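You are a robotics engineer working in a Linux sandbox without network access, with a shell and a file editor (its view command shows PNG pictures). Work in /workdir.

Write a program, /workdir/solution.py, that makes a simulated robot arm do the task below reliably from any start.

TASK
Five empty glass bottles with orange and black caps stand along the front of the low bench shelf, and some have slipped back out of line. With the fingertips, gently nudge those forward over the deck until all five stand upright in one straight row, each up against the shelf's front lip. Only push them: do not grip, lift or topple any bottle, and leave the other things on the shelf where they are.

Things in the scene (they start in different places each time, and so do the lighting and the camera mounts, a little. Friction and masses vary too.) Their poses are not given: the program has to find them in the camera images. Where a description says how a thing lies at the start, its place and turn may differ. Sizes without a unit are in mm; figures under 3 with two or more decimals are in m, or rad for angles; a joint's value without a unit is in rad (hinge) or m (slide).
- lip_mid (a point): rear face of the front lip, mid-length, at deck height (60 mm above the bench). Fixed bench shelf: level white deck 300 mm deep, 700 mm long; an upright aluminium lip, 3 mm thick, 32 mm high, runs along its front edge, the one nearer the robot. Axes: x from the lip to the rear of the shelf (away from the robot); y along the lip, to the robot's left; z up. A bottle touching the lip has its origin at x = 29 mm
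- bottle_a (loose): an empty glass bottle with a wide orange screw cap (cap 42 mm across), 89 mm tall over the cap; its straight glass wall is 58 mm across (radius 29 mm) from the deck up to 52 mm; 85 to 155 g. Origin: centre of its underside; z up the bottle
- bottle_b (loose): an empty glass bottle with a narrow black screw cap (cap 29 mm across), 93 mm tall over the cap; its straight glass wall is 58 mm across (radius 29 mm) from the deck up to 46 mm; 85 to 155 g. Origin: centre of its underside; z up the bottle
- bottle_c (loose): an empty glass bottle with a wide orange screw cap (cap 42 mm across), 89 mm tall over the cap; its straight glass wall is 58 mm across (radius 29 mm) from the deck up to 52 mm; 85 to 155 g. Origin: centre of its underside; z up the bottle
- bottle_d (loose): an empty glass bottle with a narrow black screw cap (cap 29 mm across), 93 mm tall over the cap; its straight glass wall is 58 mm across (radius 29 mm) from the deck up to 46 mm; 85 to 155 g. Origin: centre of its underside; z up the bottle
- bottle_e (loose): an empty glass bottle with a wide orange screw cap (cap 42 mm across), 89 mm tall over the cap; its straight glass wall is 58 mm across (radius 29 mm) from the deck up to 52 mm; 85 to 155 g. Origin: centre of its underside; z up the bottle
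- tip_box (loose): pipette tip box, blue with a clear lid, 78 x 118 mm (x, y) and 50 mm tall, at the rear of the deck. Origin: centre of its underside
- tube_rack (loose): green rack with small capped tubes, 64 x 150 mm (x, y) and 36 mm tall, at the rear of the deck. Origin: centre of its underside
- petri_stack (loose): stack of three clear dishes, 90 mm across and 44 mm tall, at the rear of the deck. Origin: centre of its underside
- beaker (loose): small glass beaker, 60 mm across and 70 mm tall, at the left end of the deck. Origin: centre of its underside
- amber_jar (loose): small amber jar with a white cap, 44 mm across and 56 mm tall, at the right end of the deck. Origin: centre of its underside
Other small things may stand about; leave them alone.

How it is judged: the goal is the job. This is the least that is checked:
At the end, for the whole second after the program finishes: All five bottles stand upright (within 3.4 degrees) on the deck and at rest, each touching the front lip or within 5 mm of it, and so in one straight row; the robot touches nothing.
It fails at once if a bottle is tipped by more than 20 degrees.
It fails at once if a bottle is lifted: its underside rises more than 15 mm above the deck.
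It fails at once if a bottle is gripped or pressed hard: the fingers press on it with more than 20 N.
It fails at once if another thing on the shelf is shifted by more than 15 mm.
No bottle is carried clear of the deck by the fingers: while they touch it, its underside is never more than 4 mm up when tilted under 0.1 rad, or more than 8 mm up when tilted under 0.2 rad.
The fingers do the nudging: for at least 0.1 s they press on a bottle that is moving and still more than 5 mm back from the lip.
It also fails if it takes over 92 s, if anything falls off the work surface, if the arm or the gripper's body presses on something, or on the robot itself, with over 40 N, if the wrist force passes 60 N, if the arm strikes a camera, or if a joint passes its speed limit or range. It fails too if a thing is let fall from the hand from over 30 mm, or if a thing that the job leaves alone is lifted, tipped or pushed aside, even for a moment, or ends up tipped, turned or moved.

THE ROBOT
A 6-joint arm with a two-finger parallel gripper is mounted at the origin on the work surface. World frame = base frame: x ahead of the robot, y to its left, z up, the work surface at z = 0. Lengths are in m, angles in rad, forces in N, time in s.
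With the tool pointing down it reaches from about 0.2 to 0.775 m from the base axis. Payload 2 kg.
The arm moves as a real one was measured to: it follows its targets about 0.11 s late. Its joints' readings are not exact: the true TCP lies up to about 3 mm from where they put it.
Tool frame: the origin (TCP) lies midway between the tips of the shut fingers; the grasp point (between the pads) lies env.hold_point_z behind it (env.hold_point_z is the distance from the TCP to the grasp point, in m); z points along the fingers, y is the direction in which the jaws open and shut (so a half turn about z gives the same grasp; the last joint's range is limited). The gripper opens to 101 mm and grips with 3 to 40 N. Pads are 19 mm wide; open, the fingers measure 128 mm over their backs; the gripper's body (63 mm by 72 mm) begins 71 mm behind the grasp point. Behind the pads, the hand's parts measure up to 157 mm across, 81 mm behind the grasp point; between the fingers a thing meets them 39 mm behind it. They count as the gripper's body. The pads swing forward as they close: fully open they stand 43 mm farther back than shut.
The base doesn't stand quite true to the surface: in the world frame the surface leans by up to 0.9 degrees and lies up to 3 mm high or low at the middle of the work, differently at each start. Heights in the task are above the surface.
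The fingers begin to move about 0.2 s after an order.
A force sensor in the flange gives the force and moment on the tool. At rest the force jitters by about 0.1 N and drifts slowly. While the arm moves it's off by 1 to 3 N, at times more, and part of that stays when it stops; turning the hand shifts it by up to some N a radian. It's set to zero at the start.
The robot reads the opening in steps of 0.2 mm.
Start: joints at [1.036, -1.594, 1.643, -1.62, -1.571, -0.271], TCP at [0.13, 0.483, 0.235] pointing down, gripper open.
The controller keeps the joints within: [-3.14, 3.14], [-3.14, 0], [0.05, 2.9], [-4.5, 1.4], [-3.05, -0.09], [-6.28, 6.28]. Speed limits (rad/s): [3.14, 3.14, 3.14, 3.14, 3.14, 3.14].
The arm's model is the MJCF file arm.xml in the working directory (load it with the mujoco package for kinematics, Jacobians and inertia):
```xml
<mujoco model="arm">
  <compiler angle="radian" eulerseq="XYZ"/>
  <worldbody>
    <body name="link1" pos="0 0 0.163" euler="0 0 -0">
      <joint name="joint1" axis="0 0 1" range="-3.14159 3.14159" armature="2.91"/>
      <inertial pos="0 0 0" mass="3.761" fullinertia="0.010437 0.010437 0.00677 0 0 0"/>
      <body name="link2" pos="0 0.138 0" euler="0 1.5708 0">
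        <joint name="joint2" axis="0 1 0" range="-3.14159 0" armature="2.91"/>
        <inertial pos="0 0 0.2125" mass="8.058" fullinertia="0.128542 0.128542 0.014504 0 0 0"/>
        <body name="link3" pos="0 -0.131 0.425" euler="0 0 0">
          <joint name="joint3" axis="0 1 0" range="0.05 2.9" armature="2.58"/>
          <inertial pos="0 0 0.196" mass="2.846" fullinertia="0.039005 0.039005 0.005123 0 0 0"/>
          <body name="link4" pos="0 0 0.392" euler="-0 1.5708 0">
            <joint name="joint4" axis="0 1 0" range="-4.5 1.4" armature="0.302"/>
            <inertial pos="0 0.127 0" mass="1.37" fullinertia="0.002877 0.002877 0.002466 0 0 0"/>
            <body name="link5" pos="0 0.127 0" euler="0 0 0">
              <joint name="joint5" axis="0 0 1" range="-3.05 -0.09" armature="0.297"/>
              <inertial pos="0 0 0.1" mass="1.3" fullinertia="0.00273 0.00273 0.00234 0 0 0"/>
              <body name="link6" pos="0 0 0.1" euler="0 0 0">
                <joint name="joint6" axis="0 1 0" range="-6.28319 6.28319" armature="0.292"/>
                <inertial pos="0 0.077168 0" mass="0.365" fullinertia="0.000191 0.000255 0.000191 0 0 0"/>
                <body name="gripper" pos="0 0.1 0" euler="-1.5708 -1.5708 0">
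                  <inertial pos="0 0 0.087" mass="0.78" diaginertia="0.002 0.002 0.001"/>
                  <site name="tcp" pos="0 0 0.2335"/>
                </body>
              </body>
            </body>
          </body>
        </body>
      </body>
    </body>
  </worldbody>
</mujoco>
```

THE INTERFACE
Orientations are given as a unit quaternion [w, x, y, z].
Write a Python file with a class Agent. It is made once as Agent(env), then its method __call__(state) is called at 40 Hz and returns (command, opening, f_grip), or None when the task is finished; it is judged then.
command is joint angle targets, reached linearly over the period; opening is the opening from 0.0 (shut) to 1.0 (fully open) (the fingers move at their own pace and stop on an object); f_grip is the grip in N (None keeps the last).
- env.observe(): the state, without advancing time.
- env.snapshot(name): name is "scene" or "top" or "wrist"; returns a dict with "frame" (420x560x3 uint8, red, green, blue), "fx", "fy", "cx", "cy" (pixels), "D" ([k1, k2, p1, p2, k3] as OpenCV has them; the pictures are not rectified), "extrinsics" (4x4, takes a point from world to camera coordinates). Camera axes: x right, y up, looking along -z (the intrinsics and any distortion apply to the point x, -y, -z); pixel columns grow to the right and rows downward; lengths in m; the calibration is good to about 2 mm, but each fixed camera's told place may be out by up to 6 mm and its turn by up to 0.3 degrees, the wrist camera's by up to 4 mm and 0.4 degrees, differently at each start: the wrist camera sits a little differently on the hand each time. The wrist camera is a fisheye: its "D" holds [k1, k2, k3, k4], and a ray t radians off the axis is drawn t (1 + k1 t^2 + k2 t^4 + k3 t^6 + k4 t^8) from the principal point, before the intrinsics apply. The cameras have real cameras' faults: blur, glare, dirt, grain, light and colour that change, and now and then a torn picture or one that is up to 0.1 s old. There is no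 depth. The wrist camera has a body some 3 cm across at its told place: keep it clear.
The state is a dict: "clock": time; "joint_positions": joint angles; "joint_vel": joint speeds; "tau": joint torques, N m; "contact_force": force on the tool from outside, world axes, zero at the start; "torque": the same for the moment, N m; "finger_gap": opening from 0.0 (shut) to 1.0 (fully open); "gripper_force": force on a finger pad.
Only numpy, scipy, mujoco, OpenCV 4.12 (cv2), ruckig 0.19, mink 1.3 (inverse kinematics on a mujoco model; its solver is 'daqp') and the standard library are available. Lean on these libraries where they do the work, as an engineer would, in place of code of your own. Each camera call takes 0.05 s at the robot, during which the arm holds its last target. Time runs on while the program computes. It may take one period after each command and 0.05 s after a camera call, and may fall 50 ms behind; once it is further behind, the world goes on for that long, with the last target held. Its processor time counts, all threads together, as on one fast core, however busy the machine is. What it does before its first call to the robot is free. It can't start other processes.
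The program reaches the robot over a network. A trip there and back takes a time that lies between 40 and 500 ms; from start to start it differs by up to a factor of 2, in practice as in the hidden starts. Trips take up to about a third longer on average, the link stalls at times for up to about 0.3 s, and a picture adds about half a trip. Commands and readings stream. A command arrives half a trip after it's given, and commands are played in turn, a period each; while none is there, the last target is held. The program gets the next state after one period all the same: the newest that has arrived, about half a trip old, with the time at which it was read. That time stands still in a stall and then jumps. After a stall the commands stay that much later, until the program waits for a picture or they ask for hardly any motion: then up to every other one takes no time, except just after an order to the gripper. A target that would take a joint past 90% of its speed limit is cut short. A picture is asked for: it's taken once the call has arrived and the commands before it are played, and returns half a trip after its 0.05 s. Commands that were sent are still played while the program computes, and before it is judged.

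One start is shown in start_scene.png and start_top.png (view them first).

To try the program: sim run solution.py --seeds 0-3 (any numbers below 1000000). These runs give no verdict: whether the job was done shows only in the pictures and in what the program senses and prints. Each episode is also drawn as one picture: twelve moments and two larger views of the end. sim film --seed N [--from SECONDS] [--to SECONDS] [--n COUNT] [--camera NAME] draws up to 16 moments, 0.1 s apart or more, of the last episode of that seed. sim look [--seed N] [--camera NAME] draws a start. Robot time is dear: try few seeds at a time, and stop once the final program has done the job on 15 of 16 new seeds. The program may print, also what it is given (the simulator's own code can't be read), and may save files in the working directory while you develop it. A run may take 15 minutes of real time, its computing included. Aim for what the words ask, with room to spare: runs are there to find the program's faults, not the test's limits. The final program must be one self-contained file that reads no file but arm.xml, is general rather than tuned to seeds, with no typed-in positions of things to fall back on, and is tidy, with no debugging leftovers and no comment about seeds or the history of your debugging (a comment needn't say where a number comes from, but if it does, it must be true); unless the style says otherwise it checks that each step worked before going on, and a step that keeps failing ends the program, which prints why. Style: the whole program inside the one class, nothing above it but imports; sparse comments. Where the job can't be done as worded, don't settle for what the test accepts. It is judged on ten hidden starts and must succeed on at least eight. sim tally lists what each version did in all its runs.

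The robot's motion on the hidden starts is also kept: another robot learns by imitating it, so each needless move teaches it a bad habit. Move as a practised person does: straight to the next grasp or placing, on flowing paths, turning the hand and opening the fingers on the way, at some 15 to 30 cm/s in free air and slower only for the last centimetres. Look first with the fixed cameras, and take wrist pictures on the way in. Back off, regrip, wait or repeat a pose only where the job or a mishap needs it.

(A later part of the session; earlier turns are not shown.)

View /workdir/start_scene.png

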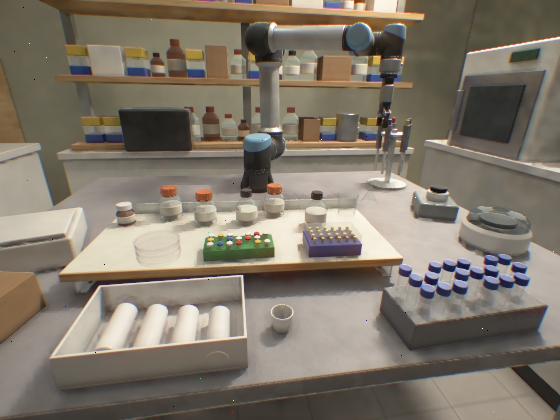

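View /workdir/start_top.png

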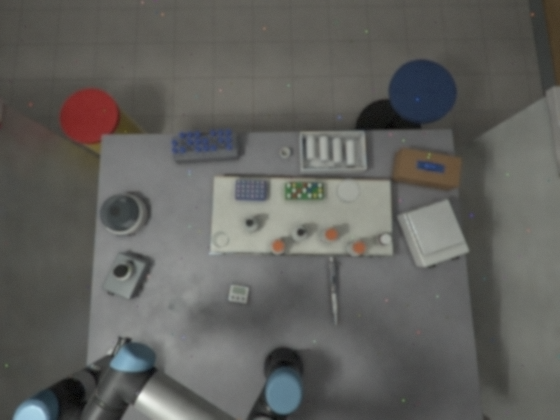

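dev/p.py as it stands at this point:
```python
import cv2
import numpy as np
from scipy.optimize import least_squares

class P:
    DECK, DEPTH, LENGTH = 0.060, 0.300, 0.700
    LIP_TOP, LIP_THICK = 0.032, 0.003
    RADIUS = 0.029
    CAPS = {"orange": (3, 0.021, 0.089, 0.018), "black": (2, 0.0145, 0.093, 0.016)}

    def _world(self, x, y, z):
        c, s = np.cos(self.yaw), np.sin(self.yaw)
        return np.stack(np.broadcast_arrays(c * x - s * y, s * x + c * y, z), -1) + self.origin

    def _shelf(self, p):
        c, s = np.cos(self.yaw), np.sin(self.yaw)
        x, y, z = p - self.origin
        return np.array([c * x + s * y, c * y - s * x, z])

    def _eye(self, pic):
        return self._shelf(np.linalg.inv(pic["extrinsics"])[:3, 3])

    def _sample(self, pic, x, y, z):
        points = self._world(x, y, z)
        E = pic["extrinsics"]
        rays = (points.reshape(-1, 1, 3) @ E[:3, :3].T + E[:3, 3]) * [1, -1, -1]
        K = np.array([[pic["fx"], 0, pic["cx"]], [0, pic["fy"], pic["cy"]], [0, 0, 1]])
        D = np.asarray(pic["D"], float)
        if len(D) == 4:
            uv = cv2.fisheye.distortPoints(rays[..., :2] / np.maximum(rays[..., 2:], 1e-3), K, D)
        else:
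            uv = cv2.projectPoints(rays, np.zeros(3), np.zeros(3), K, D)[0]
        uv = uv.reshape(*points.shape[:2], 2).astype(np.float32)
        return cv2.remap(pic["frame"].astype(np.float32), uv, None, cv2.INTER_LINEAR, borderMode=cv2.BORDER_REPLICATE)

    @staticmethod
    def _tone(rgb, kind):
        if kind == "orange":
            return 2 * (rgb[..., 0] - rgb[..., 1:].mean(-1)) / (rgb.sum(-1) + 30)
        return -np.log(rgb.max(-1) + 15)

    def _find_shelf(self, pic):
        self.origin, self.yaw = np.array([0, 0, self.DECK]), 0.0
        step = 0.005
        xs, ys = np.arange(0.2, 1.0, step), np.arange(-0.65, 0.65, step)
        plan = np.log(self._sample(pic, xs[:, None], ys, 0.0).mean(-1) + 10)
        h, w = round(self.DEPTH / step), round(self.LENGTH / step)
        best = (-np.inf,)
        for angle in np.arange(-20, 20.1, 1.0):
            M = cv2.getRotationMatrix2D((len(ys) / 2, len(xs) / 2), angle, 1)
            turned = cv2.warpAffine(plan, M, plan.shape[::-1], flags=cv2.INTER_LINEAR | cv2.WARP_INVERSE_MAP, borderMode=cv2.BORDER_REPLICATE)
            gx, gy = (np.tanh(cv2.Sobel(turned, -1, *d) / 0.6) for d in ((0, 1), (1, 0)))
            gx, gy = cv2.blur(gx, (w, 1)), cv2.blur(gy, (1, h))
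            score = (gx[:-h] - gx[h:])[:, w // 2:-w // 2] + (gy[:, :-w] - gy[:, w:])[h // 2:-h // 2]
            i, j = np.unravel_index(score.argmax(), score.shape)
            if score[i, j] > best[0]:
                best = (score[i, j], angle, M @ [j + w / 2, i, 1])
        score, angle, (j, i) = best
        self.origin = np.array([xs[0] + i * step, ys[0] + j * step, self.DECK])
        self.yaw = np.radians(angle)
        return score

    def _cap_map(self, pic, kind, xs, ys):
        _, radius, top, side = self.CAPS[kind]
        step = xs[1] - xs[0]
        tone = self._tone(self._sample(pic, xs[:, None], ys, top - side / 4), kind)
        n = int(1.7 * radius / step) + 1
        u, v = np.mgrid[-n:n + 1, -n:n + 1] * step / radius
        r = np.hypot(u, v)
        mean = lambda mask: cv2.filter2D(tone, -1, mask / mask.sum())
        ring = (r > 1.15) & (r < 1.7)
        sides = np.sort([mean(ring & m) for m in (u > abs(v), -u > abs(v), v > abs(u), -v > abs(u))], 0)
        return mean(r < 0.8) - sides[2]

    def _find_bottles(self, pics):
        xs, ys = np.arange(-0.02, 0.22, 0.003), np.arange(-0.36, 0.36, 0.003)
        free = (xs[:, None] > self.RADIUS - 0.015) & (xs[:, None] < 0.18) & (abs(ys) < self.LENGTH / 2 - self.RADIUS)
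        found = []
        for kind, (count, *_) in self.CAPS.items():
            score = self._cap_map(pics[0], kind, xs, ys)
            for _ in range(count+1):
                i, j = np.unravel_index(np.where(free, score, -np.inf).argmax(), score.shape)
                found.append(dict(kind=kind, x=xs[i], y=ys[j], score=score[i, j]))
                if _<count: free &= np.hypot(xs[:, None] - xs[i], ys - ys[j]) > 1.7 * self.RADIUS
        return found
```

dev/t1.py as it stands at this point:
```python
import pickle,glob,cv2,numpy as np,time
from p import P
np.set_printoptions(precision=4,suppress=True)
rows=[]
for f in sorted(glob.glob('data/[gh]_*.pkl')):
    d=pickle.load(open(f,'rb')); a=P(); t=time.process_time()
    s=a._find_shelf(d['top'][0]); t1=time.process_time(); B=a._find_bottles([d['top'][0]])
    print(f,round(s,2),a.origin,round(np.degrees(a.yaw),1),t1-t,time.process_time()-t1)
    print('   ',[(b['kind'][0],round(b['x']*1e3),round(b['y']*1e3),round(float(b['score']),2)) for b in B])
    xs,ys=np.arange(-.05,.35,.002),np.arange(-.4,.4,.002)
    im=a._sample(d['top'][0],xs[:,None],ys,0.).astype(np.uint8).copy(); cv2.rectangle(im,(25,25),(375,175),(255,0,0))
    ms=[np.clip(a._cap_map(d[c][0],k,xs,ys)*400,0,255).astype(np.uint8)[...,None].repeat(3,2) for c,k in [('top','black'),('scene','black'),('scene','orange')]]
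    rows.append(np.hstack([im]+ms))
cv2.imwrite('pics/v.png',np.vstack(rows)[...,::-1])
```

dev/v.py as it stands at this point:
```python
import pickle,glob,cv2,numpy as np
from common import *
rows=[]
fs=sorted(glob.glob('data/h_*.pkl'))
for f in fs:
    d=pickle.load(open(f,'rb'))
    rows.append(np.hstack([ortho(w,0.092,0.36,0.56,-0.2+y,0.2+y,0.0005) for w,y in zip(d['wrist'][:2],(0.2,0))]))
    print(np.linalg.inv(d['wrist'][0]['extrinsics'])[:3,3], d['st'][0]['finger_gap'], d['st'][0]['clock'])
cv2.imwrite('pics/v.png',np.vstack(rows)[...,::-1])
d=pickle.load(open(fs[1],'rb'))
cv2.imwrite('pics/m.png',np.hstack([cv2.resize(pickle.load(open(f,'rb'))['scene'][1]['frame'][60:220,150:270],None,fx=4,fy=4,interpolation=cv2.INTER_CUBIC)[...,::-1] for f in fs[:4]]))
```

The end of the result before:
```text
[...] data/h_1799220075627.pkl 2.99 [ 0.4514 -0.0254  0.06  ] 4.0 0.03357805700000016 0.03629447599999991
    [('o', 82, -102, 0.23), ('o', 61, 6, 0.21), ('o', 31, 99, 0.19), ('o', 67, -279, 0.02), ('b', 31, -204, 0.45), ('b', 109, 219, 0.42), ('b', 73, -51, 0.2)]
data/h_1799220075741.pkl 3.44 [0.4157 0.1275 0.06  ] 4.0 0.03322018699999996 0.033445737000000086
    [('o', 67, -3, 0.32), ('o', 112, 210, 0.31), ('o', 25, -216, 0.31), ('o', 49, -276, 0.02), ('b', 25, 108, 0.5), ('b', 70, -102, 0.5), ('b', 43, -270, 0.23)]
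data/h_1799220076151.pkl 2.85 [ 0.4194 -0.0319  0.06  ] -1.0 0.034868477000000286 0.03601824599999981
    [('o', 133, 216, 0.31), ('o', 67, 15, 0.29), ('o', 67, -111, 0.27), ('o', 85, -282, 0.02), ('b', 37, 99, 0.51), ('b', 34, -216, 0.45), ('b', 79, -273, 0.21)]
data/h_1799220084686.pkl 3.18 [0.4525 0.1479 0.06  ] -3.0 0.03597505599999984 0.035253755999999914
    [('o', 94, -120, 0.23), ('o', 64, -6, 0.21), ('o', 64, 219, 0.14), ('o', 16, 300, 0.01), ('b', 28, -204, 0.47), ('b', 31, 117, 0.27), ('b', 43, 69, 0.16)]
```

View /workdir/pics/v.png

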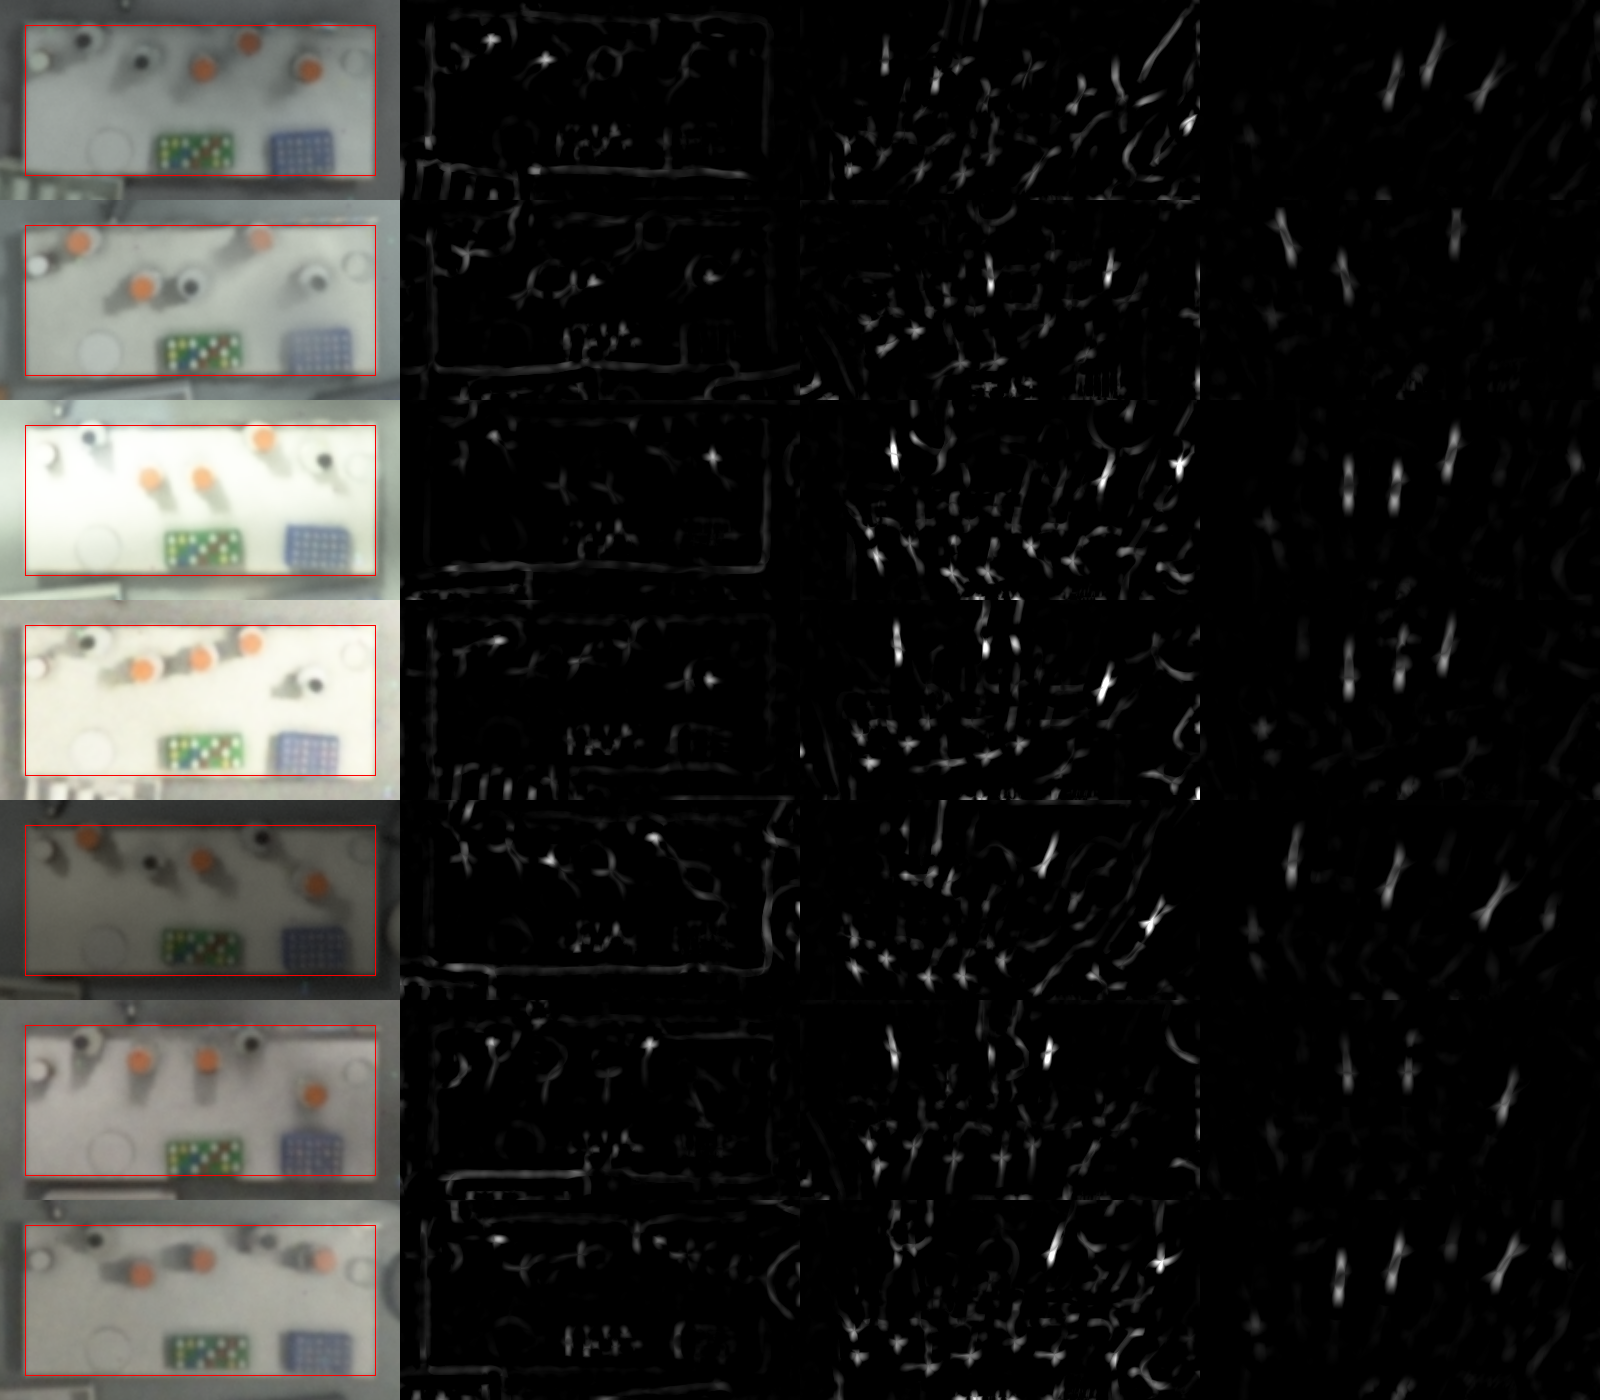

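```bash
cd /workdir; python - <<'E'
s=open('dev/p.py').read()
s=s[:s.index('    def _find_bottles')]+'''    def _find_bottles(self, top, scene):
        xs, ys = np.arange(-0.02, 0.22, 0.003), np.arange(-0.36, 0.36, 0.003)
        free = (xs[:, None] > self.RADIUS - 0.015) & (xs[:, None] < 0.18) & (abs(ys) < self.LENGTH / 2 - self.RADIUS)
        found = []
        for kind, (count, *_) in self.CAPS.items():
            support = cv2.dilate(self._cap_map(scene, kind, xs, ys), np.ones((11, 7)))
            score = self._cap_map(top, kind, xs, ys) + 0.5 * np.clip(support, 0, 0.5)
            for _ in range(count):
                i, j = np.unravel_index(np.where(free, score, -np.inf).argmax(), score.shape)
                found.append(dict(kind=kind, x=xs[i], y=ys[j], score=score[i, j]))
                free &= abs(ys - ys[j]) > 1.7 * self.RADIUS
        self.runner=score[free].max()
        return sorted(found, key=lambda b: -b["y"])

    def _fit_cap(self, pic, kind, x, y):
        _, radius, top, side = self.CAPS[kind]
        span = np.arange(-0.05, 0.0501, 0.002)
        score = self._cap_map(pic, kind, x + span, y + span)
        score[np.hypot(span[:, None], span) > 0.022] = -np.inf
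        i, j = np.unravel_index(score.argmax(), score.shape)
        eye = self._eye(pic)
        shrink = (eye[2] - top) / (eye[2] - top + side)
        angles = np.linspace(0, 2 * np.pi, 90, endpoint=False)
        normals = np.c_[np.cos(angles), np.sin(angles)]

        def outline(c):
            upper = c[:2] + c[2] * normals
            lower = eye[:2] + shrink * (upper - eye[:2])
            return np.where(((upper - lower) * normals).sum(1, keepdims=True) > 0, upper, lower)

        c = np.array([x + span[i], y + span[j], radius])
        for reach in (0.007, 0.004, 0.003):
            d = np.linspace(-reach, reach, 41)
            pts = outline(c)[:, None] + d[:, None] * normals[:, None]
            tone = self._tone(self._sample(pic, pts[..., 0], pts[..., 1], top), kind)
            drop = -np.gradient(cv2.GaussianBlur(tone, (0, 0), sigmaX=0.0006 / (d[1] - d[0]), sigmaY=0.3), axis=1)
            edge = pts[np.arange(len(pts)), drop.argmax(1)]
            fit = least_squares(lambda c: ((outline(c) - edge) * normals).sum(1), c, loss="cauchy", f_scale=0.0005, x_scale=0.001)
            c = fit.x
        self.dbg=(edge,outline(c),fit.fun,normals)
        return c, np.mean(abs(fit.fun) < 0.001), score[i, j]

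    def _fit_lip(self, pic):
        step = 0.00025
        eye = self._eye(pic)
        xs = np.arange(-0.035, 0.035, step)
        ys = np.arange(max(eye[1] - 0.25, 0.02 - self.LENGTH / 2), min(eye[1] + 0.25, self.LENGTH / 2 - 0.02), 0.003)
        tone = np.log(self._sample(pic, xs[:, None], ys, self.LIP_TOP).mean(-1) + 10)
        tone = cv2.GaussianBlur(tone, (0, 0), sigmaX=1, sigmaY=2)
        n = round(self.LIP_THICK / step*0.8)
        front, rear = tone - np.roll(tone, n, 0), tone - np.roll(tone, -n, 0)
        ridge = np.tanh(front / 0.15) + np.tanh(rear / 0.15) + np.tanh(np.minimum(front, rear) / 0.1)
        slopes = np.arange(-0.035, 0.035, 0.0005)
        mid = ys.mean()
        lines = np.array([cv2.warpAffine(ridge, np.array([[1, 0, 0], [k * 0.003 / step, 1, k * (ys[0] - mid) / step]]), ridge.shape[::-1], flags=cv2.INTER_LINEAR | cv2.WARP_INVERSE_MAP).mean(1) for k in slopes])
        lines[:, abs(xs) > 0.022] = -np.inf
        k, i = np.unravel_index(lines.argmax(), lines.shape)
        self.prof=lines[k]
        return xs[i] + self.LIP_THICK / 2 - slopes[k] * mid, slopes[k], lines[k, i]
'''
open('dev/p.py','w').write(s)
E
cat > dev/t2.py <<'E'
import pickle,glob,cv2,numpy as np,time
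from p import P
np.set_printoptions(precision=1,suppress=True,linewidth=200)
rows=[];caps=[]
for f in sorted(glob.glob('data/[gh]_*.pkl')):
    d=pickle.load(open(f,'rb')); a=P()
    s=a._find_shelf(d['top'][0]); B=a._find_bottles(d['top'][0],d['scene'][0])
    print(f,[(b['kind'][0],round(b['x']*1e3),round(b['y']*1e3),round(float(b['score']),2)) for b in B],round(a.runner,2))
    if 'h_' not in f: continue
    for w in d['wrist']:
        t=time.process_time();x0,k,s=a._fit_lip(w); eye=a._eye(w);t1=time.process_time()
        print('  eye',eye*1e3,'lip %.1f %.4f %.2f'%(x0*1e3,k,s), t1-t)
        xs,ys=np.arange(-.015,.015,.00025),np.arange(-.35,.35,.0005)
        im=a._sample(w,xs[:,None]+x0+k*ys,ys,a.LIP_TOP).astype(np.uint8).copy(); im[60,::8]=(255,0,0); im[48,::8]=(0,255,0); rows.append(im)
        for b in B:
            if abs(b['y']-eye[1])>0.3: continue
            c,q,sc=a._fit_cap(w,b['kind'],b['x'],b['y'])
            print('      ',b['kind'][0],'dy %4d'%((b['y']-eye[1])*1e3),c*1e3,'r %.2f gap %.1f q %.2f sc %.2f'%(c[2]*1e3,(c[0]-x0-k*c[1]-.029)*1e3,q,sc))
            sp=np.arange(-.04,.04,.0005); im=a._sample(w,c[0]+sp[:,None],c[1]+sp,a.CAPS[b['kind']][2]).astype(np.uint8).copy()
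            for P_,col in ((a.dbg[0],(0,255,0)),(a.dbg[1],(0,0,255))):
                for p in np.round((P_-c[:2]+.04)/.0005).astype(int).clip(0,159): im[p[0],p[1]]=col
            caps.append(im)
cv2.imwrite('pics/v.png',np.vstack(rows)[...,::-1])
caps+=[caps[0]*0]*(-len(caps)%10)
cv2.imwrite('pics/m.png',np.vstack([np.hstack(caps[i:i+10]) for i in range(0,len(caps),10)])[...,::-1])
E
python dev/t2.py
```

View /workdir/pics/v.png

View /workdir/pics/m.png

```text
data/g_1799219933611.pkl [('o', 82, 204, 0.34), ('o', 31, 87, 0.37), ('o', 82, 3, 0.4), ('b', 70, -108, 0.51), ('b', 28, -219, 0.57)] 0.2
data/g_1799219934223.pkl [('b', 106, 222, 0.52), ('o', 22, 114, 0.25), ('b', 115, -15, 0.6), ('o', 115, -108, 0.4), ('o', 34, -225, 0.38)] 0.26
data/h_1799220074832.pkl [('b', 64, 225, 0.66), ('o', 22, 111, 0.37), ('o', 97, -3, 0.39), ('o', 100, -99, 0.29), ('b', 22, -213, 0.55)] 0.21
  eye [ 14.8  97.3 313.7] lip 5.5 0.0055 2.32 0.03868492599999995
       b dy  127 [ 73.6 225.8  13.6] r 13.63 gap 37.8 q 0.93 sc 1.17
       o dy   13 [ 34.7 114.9  19.7] r 19.69 gap -0.5 q 0.99 sc 0.56
       o dy -100 [105.5   2.7  20.1] r 20.14 gap 70.9 q 0.92 sc 0.54
       o dy -196 [105.5 -91.3  19.5] r 19.49 gap 71.5 q 0.89 sc 0.55
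  eye [  35.8 -101.6  313.7] lip 4.9 0.0040 2.04 0.039514775
       o dy  212 [ 34.1 109.9  20.3] r 20.32 gap -0.2 q 0.89 sc 0.58
       o dy   98 [105.5  -2.4  20.1] r 20.12 gap 71.6 q 0.98 sc 0.50
       o dy    2 [105.8 -98.5  19.8] r 19.80 gap 72.3 q 0.91 sc 0.47
       b dy -111 [  33.2 -209.1   13.6] r 13.59 gap 0.2 q 0.96 sc 0.91
  eye [  48.3 -221.   313.7] lip 3.7 0.0015 1.92 0.026441240000000032
       o dy  217 [104.9  -4.5  20.1] r 20.09 gap 72.1 q 0.80 sc 0.61
       o dy  121 [ 105.  -101.5   20.1] r 20.05 gap 72.5 q 0.96 sc 0.56
       b dy    7 [  32.6 -213.1   13.8] r 13.76 gap 0.2 q 1.00 sc 0.96
data/h_1799220075627.pkl [('b', 109, 219, 0.67), ('o', 31, 99, 0.3), ('o', 61, 6, 0.28), ('o', 82, -102, 0.31), ('b', 31, -204, 0.68)] 0.31
  eye [ 29.7 226.4 313.7] lip -2.0 -0.0015 2.65 0.027246258999999995
       b dy   -7 [103.9 218.2  14.3] r 14.28 gap 77.2 q 1.00 sc 0.63
       o dy -127 [28.2 99.5 20.9] r 20.91 gap 1.3 q 0.87 sc 0.43
       o dy -220 [58.9  7.8 20.5] r 20.48 gap 31.9 q 0.86 sc 0.50
  eye [ 15.8  26.8 313.7] lip -3.5 -0.0015 2.78 0.03376373700000013
       b dy  192 [102.9 217.1  14.1] r 14.12 gap 77.7 q 0.97 sc 0.77
       o dy   72 [ 26.9 100.1  19.5] r 19.55 gap 1.6 q 0.69 sc 0.36
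       o dy  -20 [57.8  4.7 20.3] r 20.26 gap 32.3 q 0.90 sc 0.39
       o dy -128 [  77.9 -103.1   20.6] r 20.58 gap 52.2 q 0.98 sc 0.48
       b dy -230 [  27.7 -195.9   12.1] r 12.10 gap 1.9 q 0.53 sc 0.85
  eye [  7.4 -92.9 313.7] lip -4.5 -0.0025 2.95 0.03421295600000018
       o dy  191 [25.2 98.7 20.9] r 20.92 gap 0.9 q 0.96 sc 0.26
       o dy   98 [56.5  4.7 20.4] r 20.44 gap 32.0 q 0.87 sc 0.38
       o dy   -9 [  77.4 -103.8   20.2] r 20.22 gap 52.6 q 0.83 sc 0.52
       b dy -111 [  26.6 -207.2   14.2] r 14.23 gap 1.6 q 0.99 sc 0.70
data/h_1799220075741.pkl [('o', 112, 210, 0.42), ('b', 25, 108, 0.72), ('o', 67, -3, 0.46), ('b', 73, -102, 0.56), ('o', 25, -216, 0.4)] 0.23
  eye [ 54.7  71.4 313.7] lip -2.9 -0.0015 2.08 0.03494796599999983
       o dy  138 [113.4 211.   20.7] r 20.67 gap 87.6 q 0.97 sc 0.53
       b dy   36 [ 26.5 108.3  13.8] r 13.83 gap 0.5 q 0.78 sc 0.92
       o dy  -74 [69.5 -5.2 20.1] r 20.08 gap 43.4 q 0.82 sc 0.50
       b dy -173 [ 74.  -92.2  13.8] r 13.79 gap 47.8 q 0.29 sc 0.92
       o dy -287 [  29.2 -211.8   20.7] r 20.68 gap 2.8 q 0.64 sc 0.43
  eye [  40.8 -128.1  313.7] lip -3.7 -0.0020 2.25 0.03235027800000001
       b dy  236 [ 25.5 103.4  17.4] r 17.43 gap 0.4 q 0.53 sc 0.87
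       o dy  125 [68.6 -5.3 20.6] r 20.56 gap 43.3 q 0.93 sc 0.51
       b dy   26 [ 74.  -98.6  13.4] r 13.37 gap 48.5 q 0.88 sc 0.92
       o dy  -87 [  26.8 -216.7   20.4] r 20.43 gap 1.1 q 0.86 sc 0.45
  eye [  32.4 -247.9  313.7] lip -4.1 -0.0020 2.00 0.025280890999999972
       o dy  244 [67.  -4.8 21.2] r 21.17 gap 42.1 q 0.80 sc 0.50
       b dy  145 [ 72.6 -99.3  14.3] r 14.28 gap 47.5 q 0.99 sc 0.89
       o dy   31 [  26.3 -216.9   20.6] r 20.63 gap 1.0 q 0.98 sc 0.52
data/h_1799220076151.pkl [('o', 133, 216, 0.44), ('b', 37, 99, 0.76), ('o', 70, 15, 0.38), ('o', 70, -111, 0.34), ('b', 34, -216, 0.66)] 0.21
  eye [ 41.8 235.1 313.7] lip 10.0 0.0065 1.13 0.028719358999999667
       o dy  -19 [139.2 218.6  20.9] r 20.94 gap 98.8 q 0.87 sc 0.49
       b dy -136 [42.4 97.2 14.4] r 14.39 gap 2.7 q 0.91 sc 0.82
       o dy -220 [73.2 16.1 20.9] r 20.87 gap 34.1 q 0.86 sc 0.49
  eye [ 45.2  35.1 313.7] lip 8.4 0.0015 1.45 0.04343727399999997
       o dy  180 [137.4 221.4  21. ] r 20.98 gap 99.6 q 0.82 sc 0.50
       b dy   63 [ 40.5 102.4  13. ] r 12.98 gap 2.9 q 0.83 sc 0.95
       o dy  -20 [71.8 17.6 20.6] r 20.58 gap 34.3 q 0.96 sc 0.51
       o dy -146 [  73.4 -110.9   20.9] r 20.90 gap 36.1 q 0.96 sc 0.48
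       b dy -251 [  39.  -213.8   15. ] r 14.95 gap 1.9 q 0.52 sc 0.88
  eye [ 47.3 -84.9 313.7] lip 7.2 0.0020 1.40 0.036738686000000076
       b dy  183 [ 39.4 102.6  14.5] r 14.48 gap 3.0 q 0.96 sc 1.13
       o dy   99 [70.2 19.4 20.7] r 20.70 gap 34.0 q 0.86 sc 0.50
       o dy  -26 [  72.5 -109.7   20.7] r 20.71 gap 36.5 q 0.97 sc 0.48
       b dy -131 [  37.9 -218.5   14.3] r 14.30 gap 2.2 q 0.94 sc 0.84
data/h_1799220084686.pkl [('o', 64, 219, 0.29), ('b', 31, 117, 0.52), ('o', 61, -6, 0.39), ('o', 91, -120, 0.42), ('b', 28, -204, 0.58)] 0.27
  eye [  9.9  55.1 313.7] lip -2.7 -0.0015 2.88 0.04481160299999987
       o dy  163 [ 63.9 223.1  20.9] r 20.88 gap 37.9 q 0.91 sc 0.36
       b dy   61 [ 28.4 117.1  14.4] r 14.40 gap 2.2 q 0.86 sc 0.56
       o dy  -61 [63.8 -4.7 20.5] r 20.51 gap 37.4 q 0.93 sc 0.55
       o dy -175 [  91.3 -117.    20.5] r 20.46 gap 64.8 q 0.94 sc 0.55
       b dy -259 [  30.2 -193.    12.9] r 12.87 gap 3.6 q 0.58 sc 0.93
  eye [  20.3 -144.6  313.7] lip -3.7 0.0000 2.95 0.034258356000000045
       b dy  261 [ 22.9 103.5  14. ] r 14.04 gap -2.4 q 0.46 sc 0.83
       o dy  138 [62.5 -3.2 20.8] r 20.79 gap 37.3 q 0.96 sc 0.31
       o dy   24 [  91.5 -118.5   20. ] r 19.99 gap 66.3 q 0.64 sc 0.55
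       b dy  -59 [  26.9 -205.7   14.3] r 14.29 gap 1.6 q 0.93 sc 0.84
  eye [  26.6 -264.4  313.7] lip -5.1 -0.0020 2.95 0.025871830000000262
       o dy  258 [ 62.1 -24.   24.1] r 24.10 gap 38.2 q 0.49 sc 0.40
       o dy  144 [  90.2 -118.3   20.7] r 20.68 gap 66.0 q 0.91 sc 0.45
       b dy   60 [  25.9 -205.7   14.2] r 14.22 gap 1.6 q 0.91 sc 0.79
```

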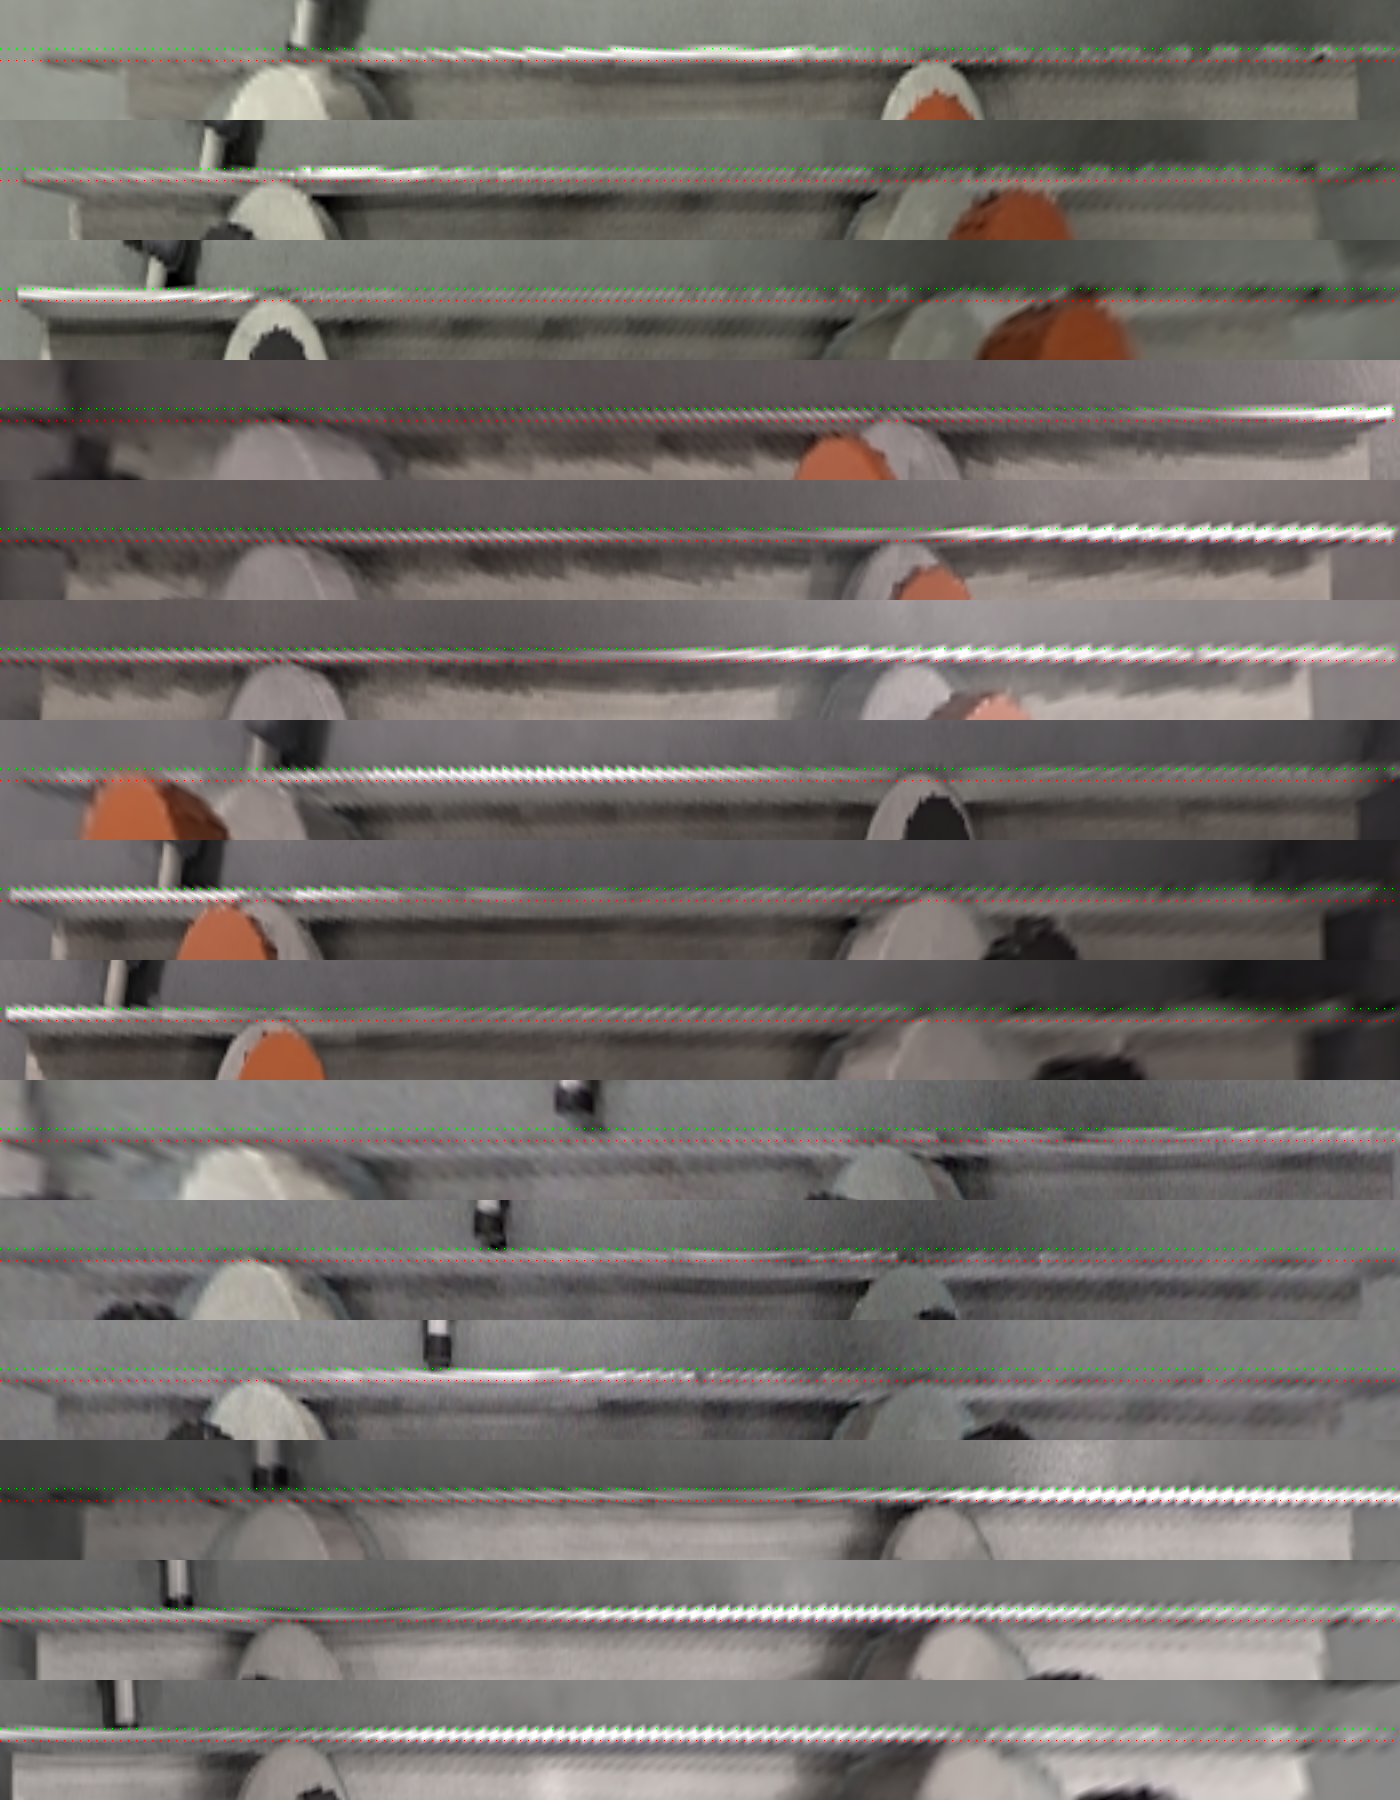

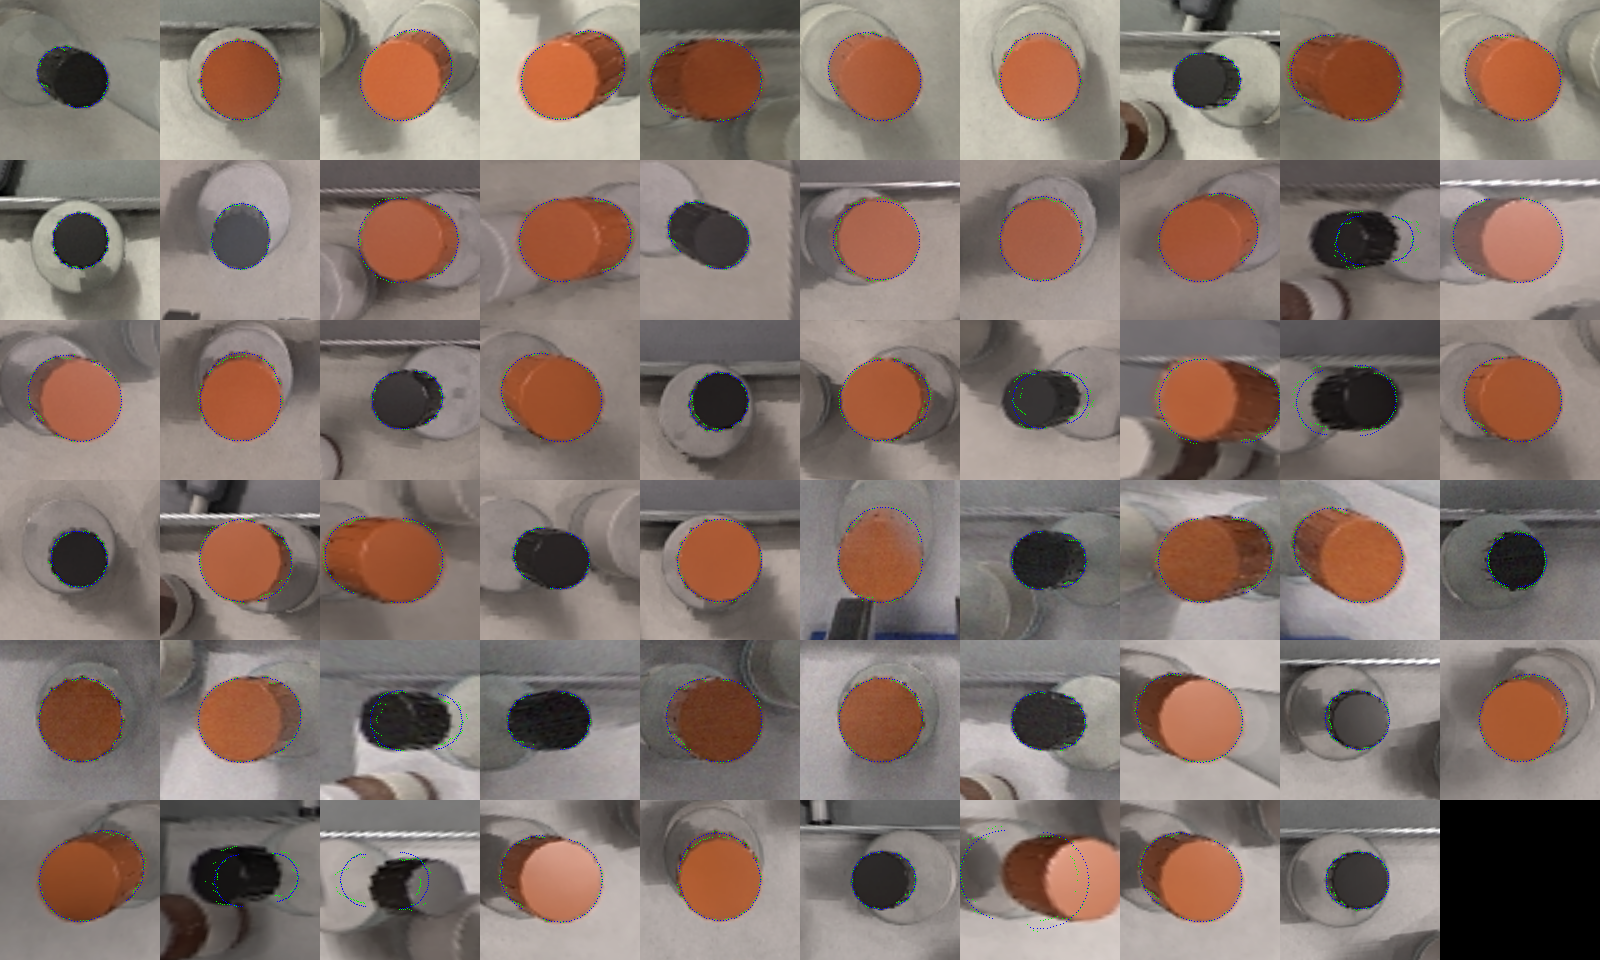

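```bash
cd /workdir; python - <<'E'
s=open('dev/p.py').read()
a=s.index('        span = np.arange(-0.05'); b=s.index('        for reach in')
s=s[:a]+'''        eye = self._eye(pic)
        shrink = (eye[2] - top) / (eye[2] - top + side)
        angles = np.linspace(0, 2 * np.pi, 90, endpoint=False)
        normals = np.c_[np.cos(angles), np.sin(angles)]

        def outline(c):
            upper = c[:2] + c[2] * normals
            lower = eye[:2] + shrink * (upper - eye[:2])
            return np.where(((upper - lower) * normals).sum(1, keepdims=True) > 0, upper, lower)

        span = np.arange(-0.08, 0.0801, 0.001)
        tone = self._tone(self._sample(pic, x + span[:, None], y + span, top), kind)
        slope = np.stack(np.gradient(cv2.GaussianBlur(tone, (0, 0), 1.2)), -1)
        cells = np.round((outline(np.array([x, y, radius])) - [x, y] - span[0]) / 0.001).astype(int)
        n = 22
        score = sum(np.tanh(-slope[i - n:i + n + 1, j - n:j + n + 1] @ normal / 0.06) for (i, j), normal in zip(cells, normals))/len(cells)
        i, j = np.unravel_index(score.argmax(), score.shape)
        c = np.array([x + (i - n) * 0.001, y + (j - n) * 0.001, radius])
'''+s[b:].replace('(0.007, 0.004, 0.003)','(0.004, 0.003)')
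s=s.replace('0.089, 0.018','0.089, 0.017').replace('0.093, 0.016','0.093, 0.015')
open('dev/p.py','w').write(s)
E
python dev/t2.py | grep -v eye | awk '/dy/' | grep -E "q 0\.[0-7]|dy +-?2[0-9][0-9]"
cat > dev/m1.py <<'E'
import mujoco, mink, pickle, time
from scipy.ndimage import gaussian_filter1d
from scipy.spatial.transform import Rotation
class Agent(P):
    DT=0.025
    def __init__(s, env):
        s.env=env
        s.m=mujoco.MjModel.from_xml_path('arm.xml'); s.c=mink.Configuration(s.m)
        s.t=mink.FrameTask('tcp','site',1.,1.)
        s.st=env.observe(); s.c.update(s.st['joint_positions'])
        T=s.c.get_transform_frame_to_world('tcp','site').as_matrix()
        s.pose=np.r_[T[:3,3],np.arctan2(T[1,0],T[0,0]),0]
        s.log=[]; s.d={'wrist':[],'scene':[]}; s.tag=''
        s.g=s.run()
    def cmd(s,pose):
        s.pose=pose
        R=Rotation.from_euler('ZYX',[pose[3],-pose[4],np.pi]).as_matrix()
        s.t.set_target(mink.SE3.from_rotation_and_translation(mink.SO3.from_matrix(R),pose[:3]))
        for _ in range(2): s.c.integrate_inplace(mink.solve_ik(s.c,[s.t],1.,'daqp',1e-9),1.)
        s.log.append((s.tag,pose,s.st))
        return s.c.q.copy(),0.12,20.
    def at(s,x,y,z): return np.r_[s._world(x,y,z),np.pi+s.yaw,np.radians(10)]
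    def path(s,*legs):
        P=np.array([s.pose]+[p for p,v in legs])
        T=np.r_[0,np.cumsum(np.linalg.norm(np.diff(P[:,:3],axis=0),axis=1)/[v for p,v in legs])]
        t=np.arange(-0.25,T[-1]+0.275,s.DT)
        return gaussian_filter1d(np.array([np.interp(t,T,p) for p in P.T]).T,0.1/s.DT,axis=0,mode='nearest',truncate=2.5)
    def run(s):
        top,scene=s.env.snapshot('top'),s.env.snapshot('scene'); s.d['top']=[top]; s.d['scene'].append(scene)
        s._find_shelf(top); B=s._find_bottles(top,scene)
        first=True
        for b in [b for b in B if b['x']>0.045]:
            s.tag='free'
            hov=s.at(b['x']+0.05,b['y'],0.115)
            if first: legs=[(hov,0.25)]
            else: legs=[(s.at(x+0.015,y,0.04),0.1),(s.at(x+0.03,y,0.115),0.2),(hov,0.25)]
            first=False
            for p in s.path(*legs): yield s.cmd(p)
            for _ in range(8): yield s.cmd(p)
            w=s.env.snapshot('wrist'); s.d['wrist'].append(w)
            x0,k,sc=s._fit_lip(w); c,q,_=s._fit_cap(w,b['kind'],b['x'],b['y']); y=c[1]; lip=x0+k*y
            print('gap',c[0]-lip-.029,'lip',lip,sc,q,c)
            x=lip+0.058+0.0094-0.0006
            s.tag='push'
            for p in s.path((s.at(c[0]+0.05,y,0.018),0.12),(s.at(x+0.008,y,0.018),0.06)): yield s.cmd(p)
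            s.tag='creep'; n=s._world(1,0,0)-s.origin; F=[]
            for i in range(400):
                F.append(s.st['contact_force']@n)
                if i>30 and F[-1]-np.mean(F[20:30])>5: break
                yield s.cmd(s.at(x+0.008-i*0.00005,y,0.018))
            print('stop at',8-i*0.05)
            s.tag='hold'
            for _ in range(30): yield s.cmd(s.pose)
            s.d['wrist'].append(s.env.snapshot('wrist'));s.d['scene'].append(s.env.snapshot('scene'))
            s.d.setdefault('x',[]).append((x,y))
        s.tag='free'
        for p in s.path((s.at(x+0.015,y,0.04),0.1),(s.at(x+0.03,y,0.115),0.2)): yield s.cmd(p)
        for _ in range(8): yield s.cmd(p)
        s.d['wrist'].append(s.env.snapshot('wrist'))
        s.d.update(log=s.log,origin=s.origin,yaw=s.yaw)
        pickle.dump(s.d,open('/workdir/data/k_%d.pkl'%int(time.time()*1000),'wb'))
    def __call__(s,st):
        s.st=st; return next(s.g,None)
E
cat dev/p.py dev/m1.py > dev/exp1.py; sim run dev/exp1.py --seeds 1,6
```

```text
       o dy  212 [ 34.1 109.6  20.5] r 20.45 gap -0.2 q 0.88 sc 0.89
       o dy  217 [104.8  -4.7  20.3] r 20.26 gap 72.1 q 0.77 sc 0.90
       o dy -223 [58.8  8.1 20.7] r 20.72 gap 31.8 q 0.86 sc 0.91
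       o dy   72 [ 26.9 100.   19.6] r 19.58 gap 1.5 q 0.71 sc 0.76
       b dy -230 [  27.7 -205.9   14.2] r 14.16 gap 1.9 q 0.94 sc 1.00
       o dy -287 [  29.4 -211.1   21. ] r 20.99 gap 3.0 q 0.67 sc 0.80
       b dy  236 [ 25.4 108.1  14.3] r 14.35 gap 0.3 q 0.89 sc 1.00
       o dy  244 [66.9 -5.2 21.5] r 21.46 gap 42.0 q 0.70 sc 0.89
       o dy -220 [73.2 16.5 21.1] r 21.13 gap 34.1 q 0.81 sc 0.86
       b dy -251 [  39.1 -218.9   14.4] r 14.38 gap 2.0 q 0.96 sc 1.00
       b dy -259 [  28.1 -203.    14.1] r 14.11 gap 1.5 q 0.92 sc 1.00
       b dy  261 [ 27.2 120.   15. ] r 14.99 gap 2.0 q 0.80 sc 0.78
       o dy  258 [60.9 -2.7 21.6] r 21.63 gap 37.0 q 0.77 sc 0.74
seed 1: ran (42.42 s, 0.07 s of it while the program computed)
  peaks (forces smoothed over 0.04 s; joint_speed as a share of its limit): {'wrist_N': 7.91, 'joint_speed': 0.52}
  printed:
    gap 0.05198908172023943 lip 0.010250716915479139 2.0879402 0.9777777777777777 [0.0912398  0.19248268 0.02043854]
    stop at -5.15
    gap 0.052381089585562035 lip 0.007781159385373579 1.7551953 1.0 [ 0.08916225 -0.00784952  0.02055041]
    stop at -6.050000000000001
    gap 0.03910742449371027 lip 0.0063577341275391115 1.9343599 0.9444444444444444 [ 0.07446516 -0.12378118  0.01396852]
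    stop at -6.350000000000001
seed 6: ran (38.73 s, 0.05 s of it while the program computed)
  peaks (forces smoothed over 0.04 s; joint_speed as a share of its limit): {'wrist_N': 9.14, 'joint_speed': 0.44}
  printed:
    gap 0.09874354191970727 lip 0.01031257149862257 1.8018326 1.0 [0.13805611 0.21808159 0.02077624]
    stop at -1.1500000000000004
    gap 0.03421604999145826 lip 0.008502316531047344 1.4546703 0.9888888888888889 [0.07171837 0.01816021 0.02069173]
    stop at -2.0500000000000007
    gap 0.03659114247524013 lip 0.006728254489587118 1.5250269 1.0 [ 0.0723194  -0.10899701  0.02085929]
    stop at -2.3500000000000014
seed 1 drawn, picture: /workdir/pics/film_9_1.png
seed 6 drawn, picture: /workdir/pics/film_9_6.png
2 run
```

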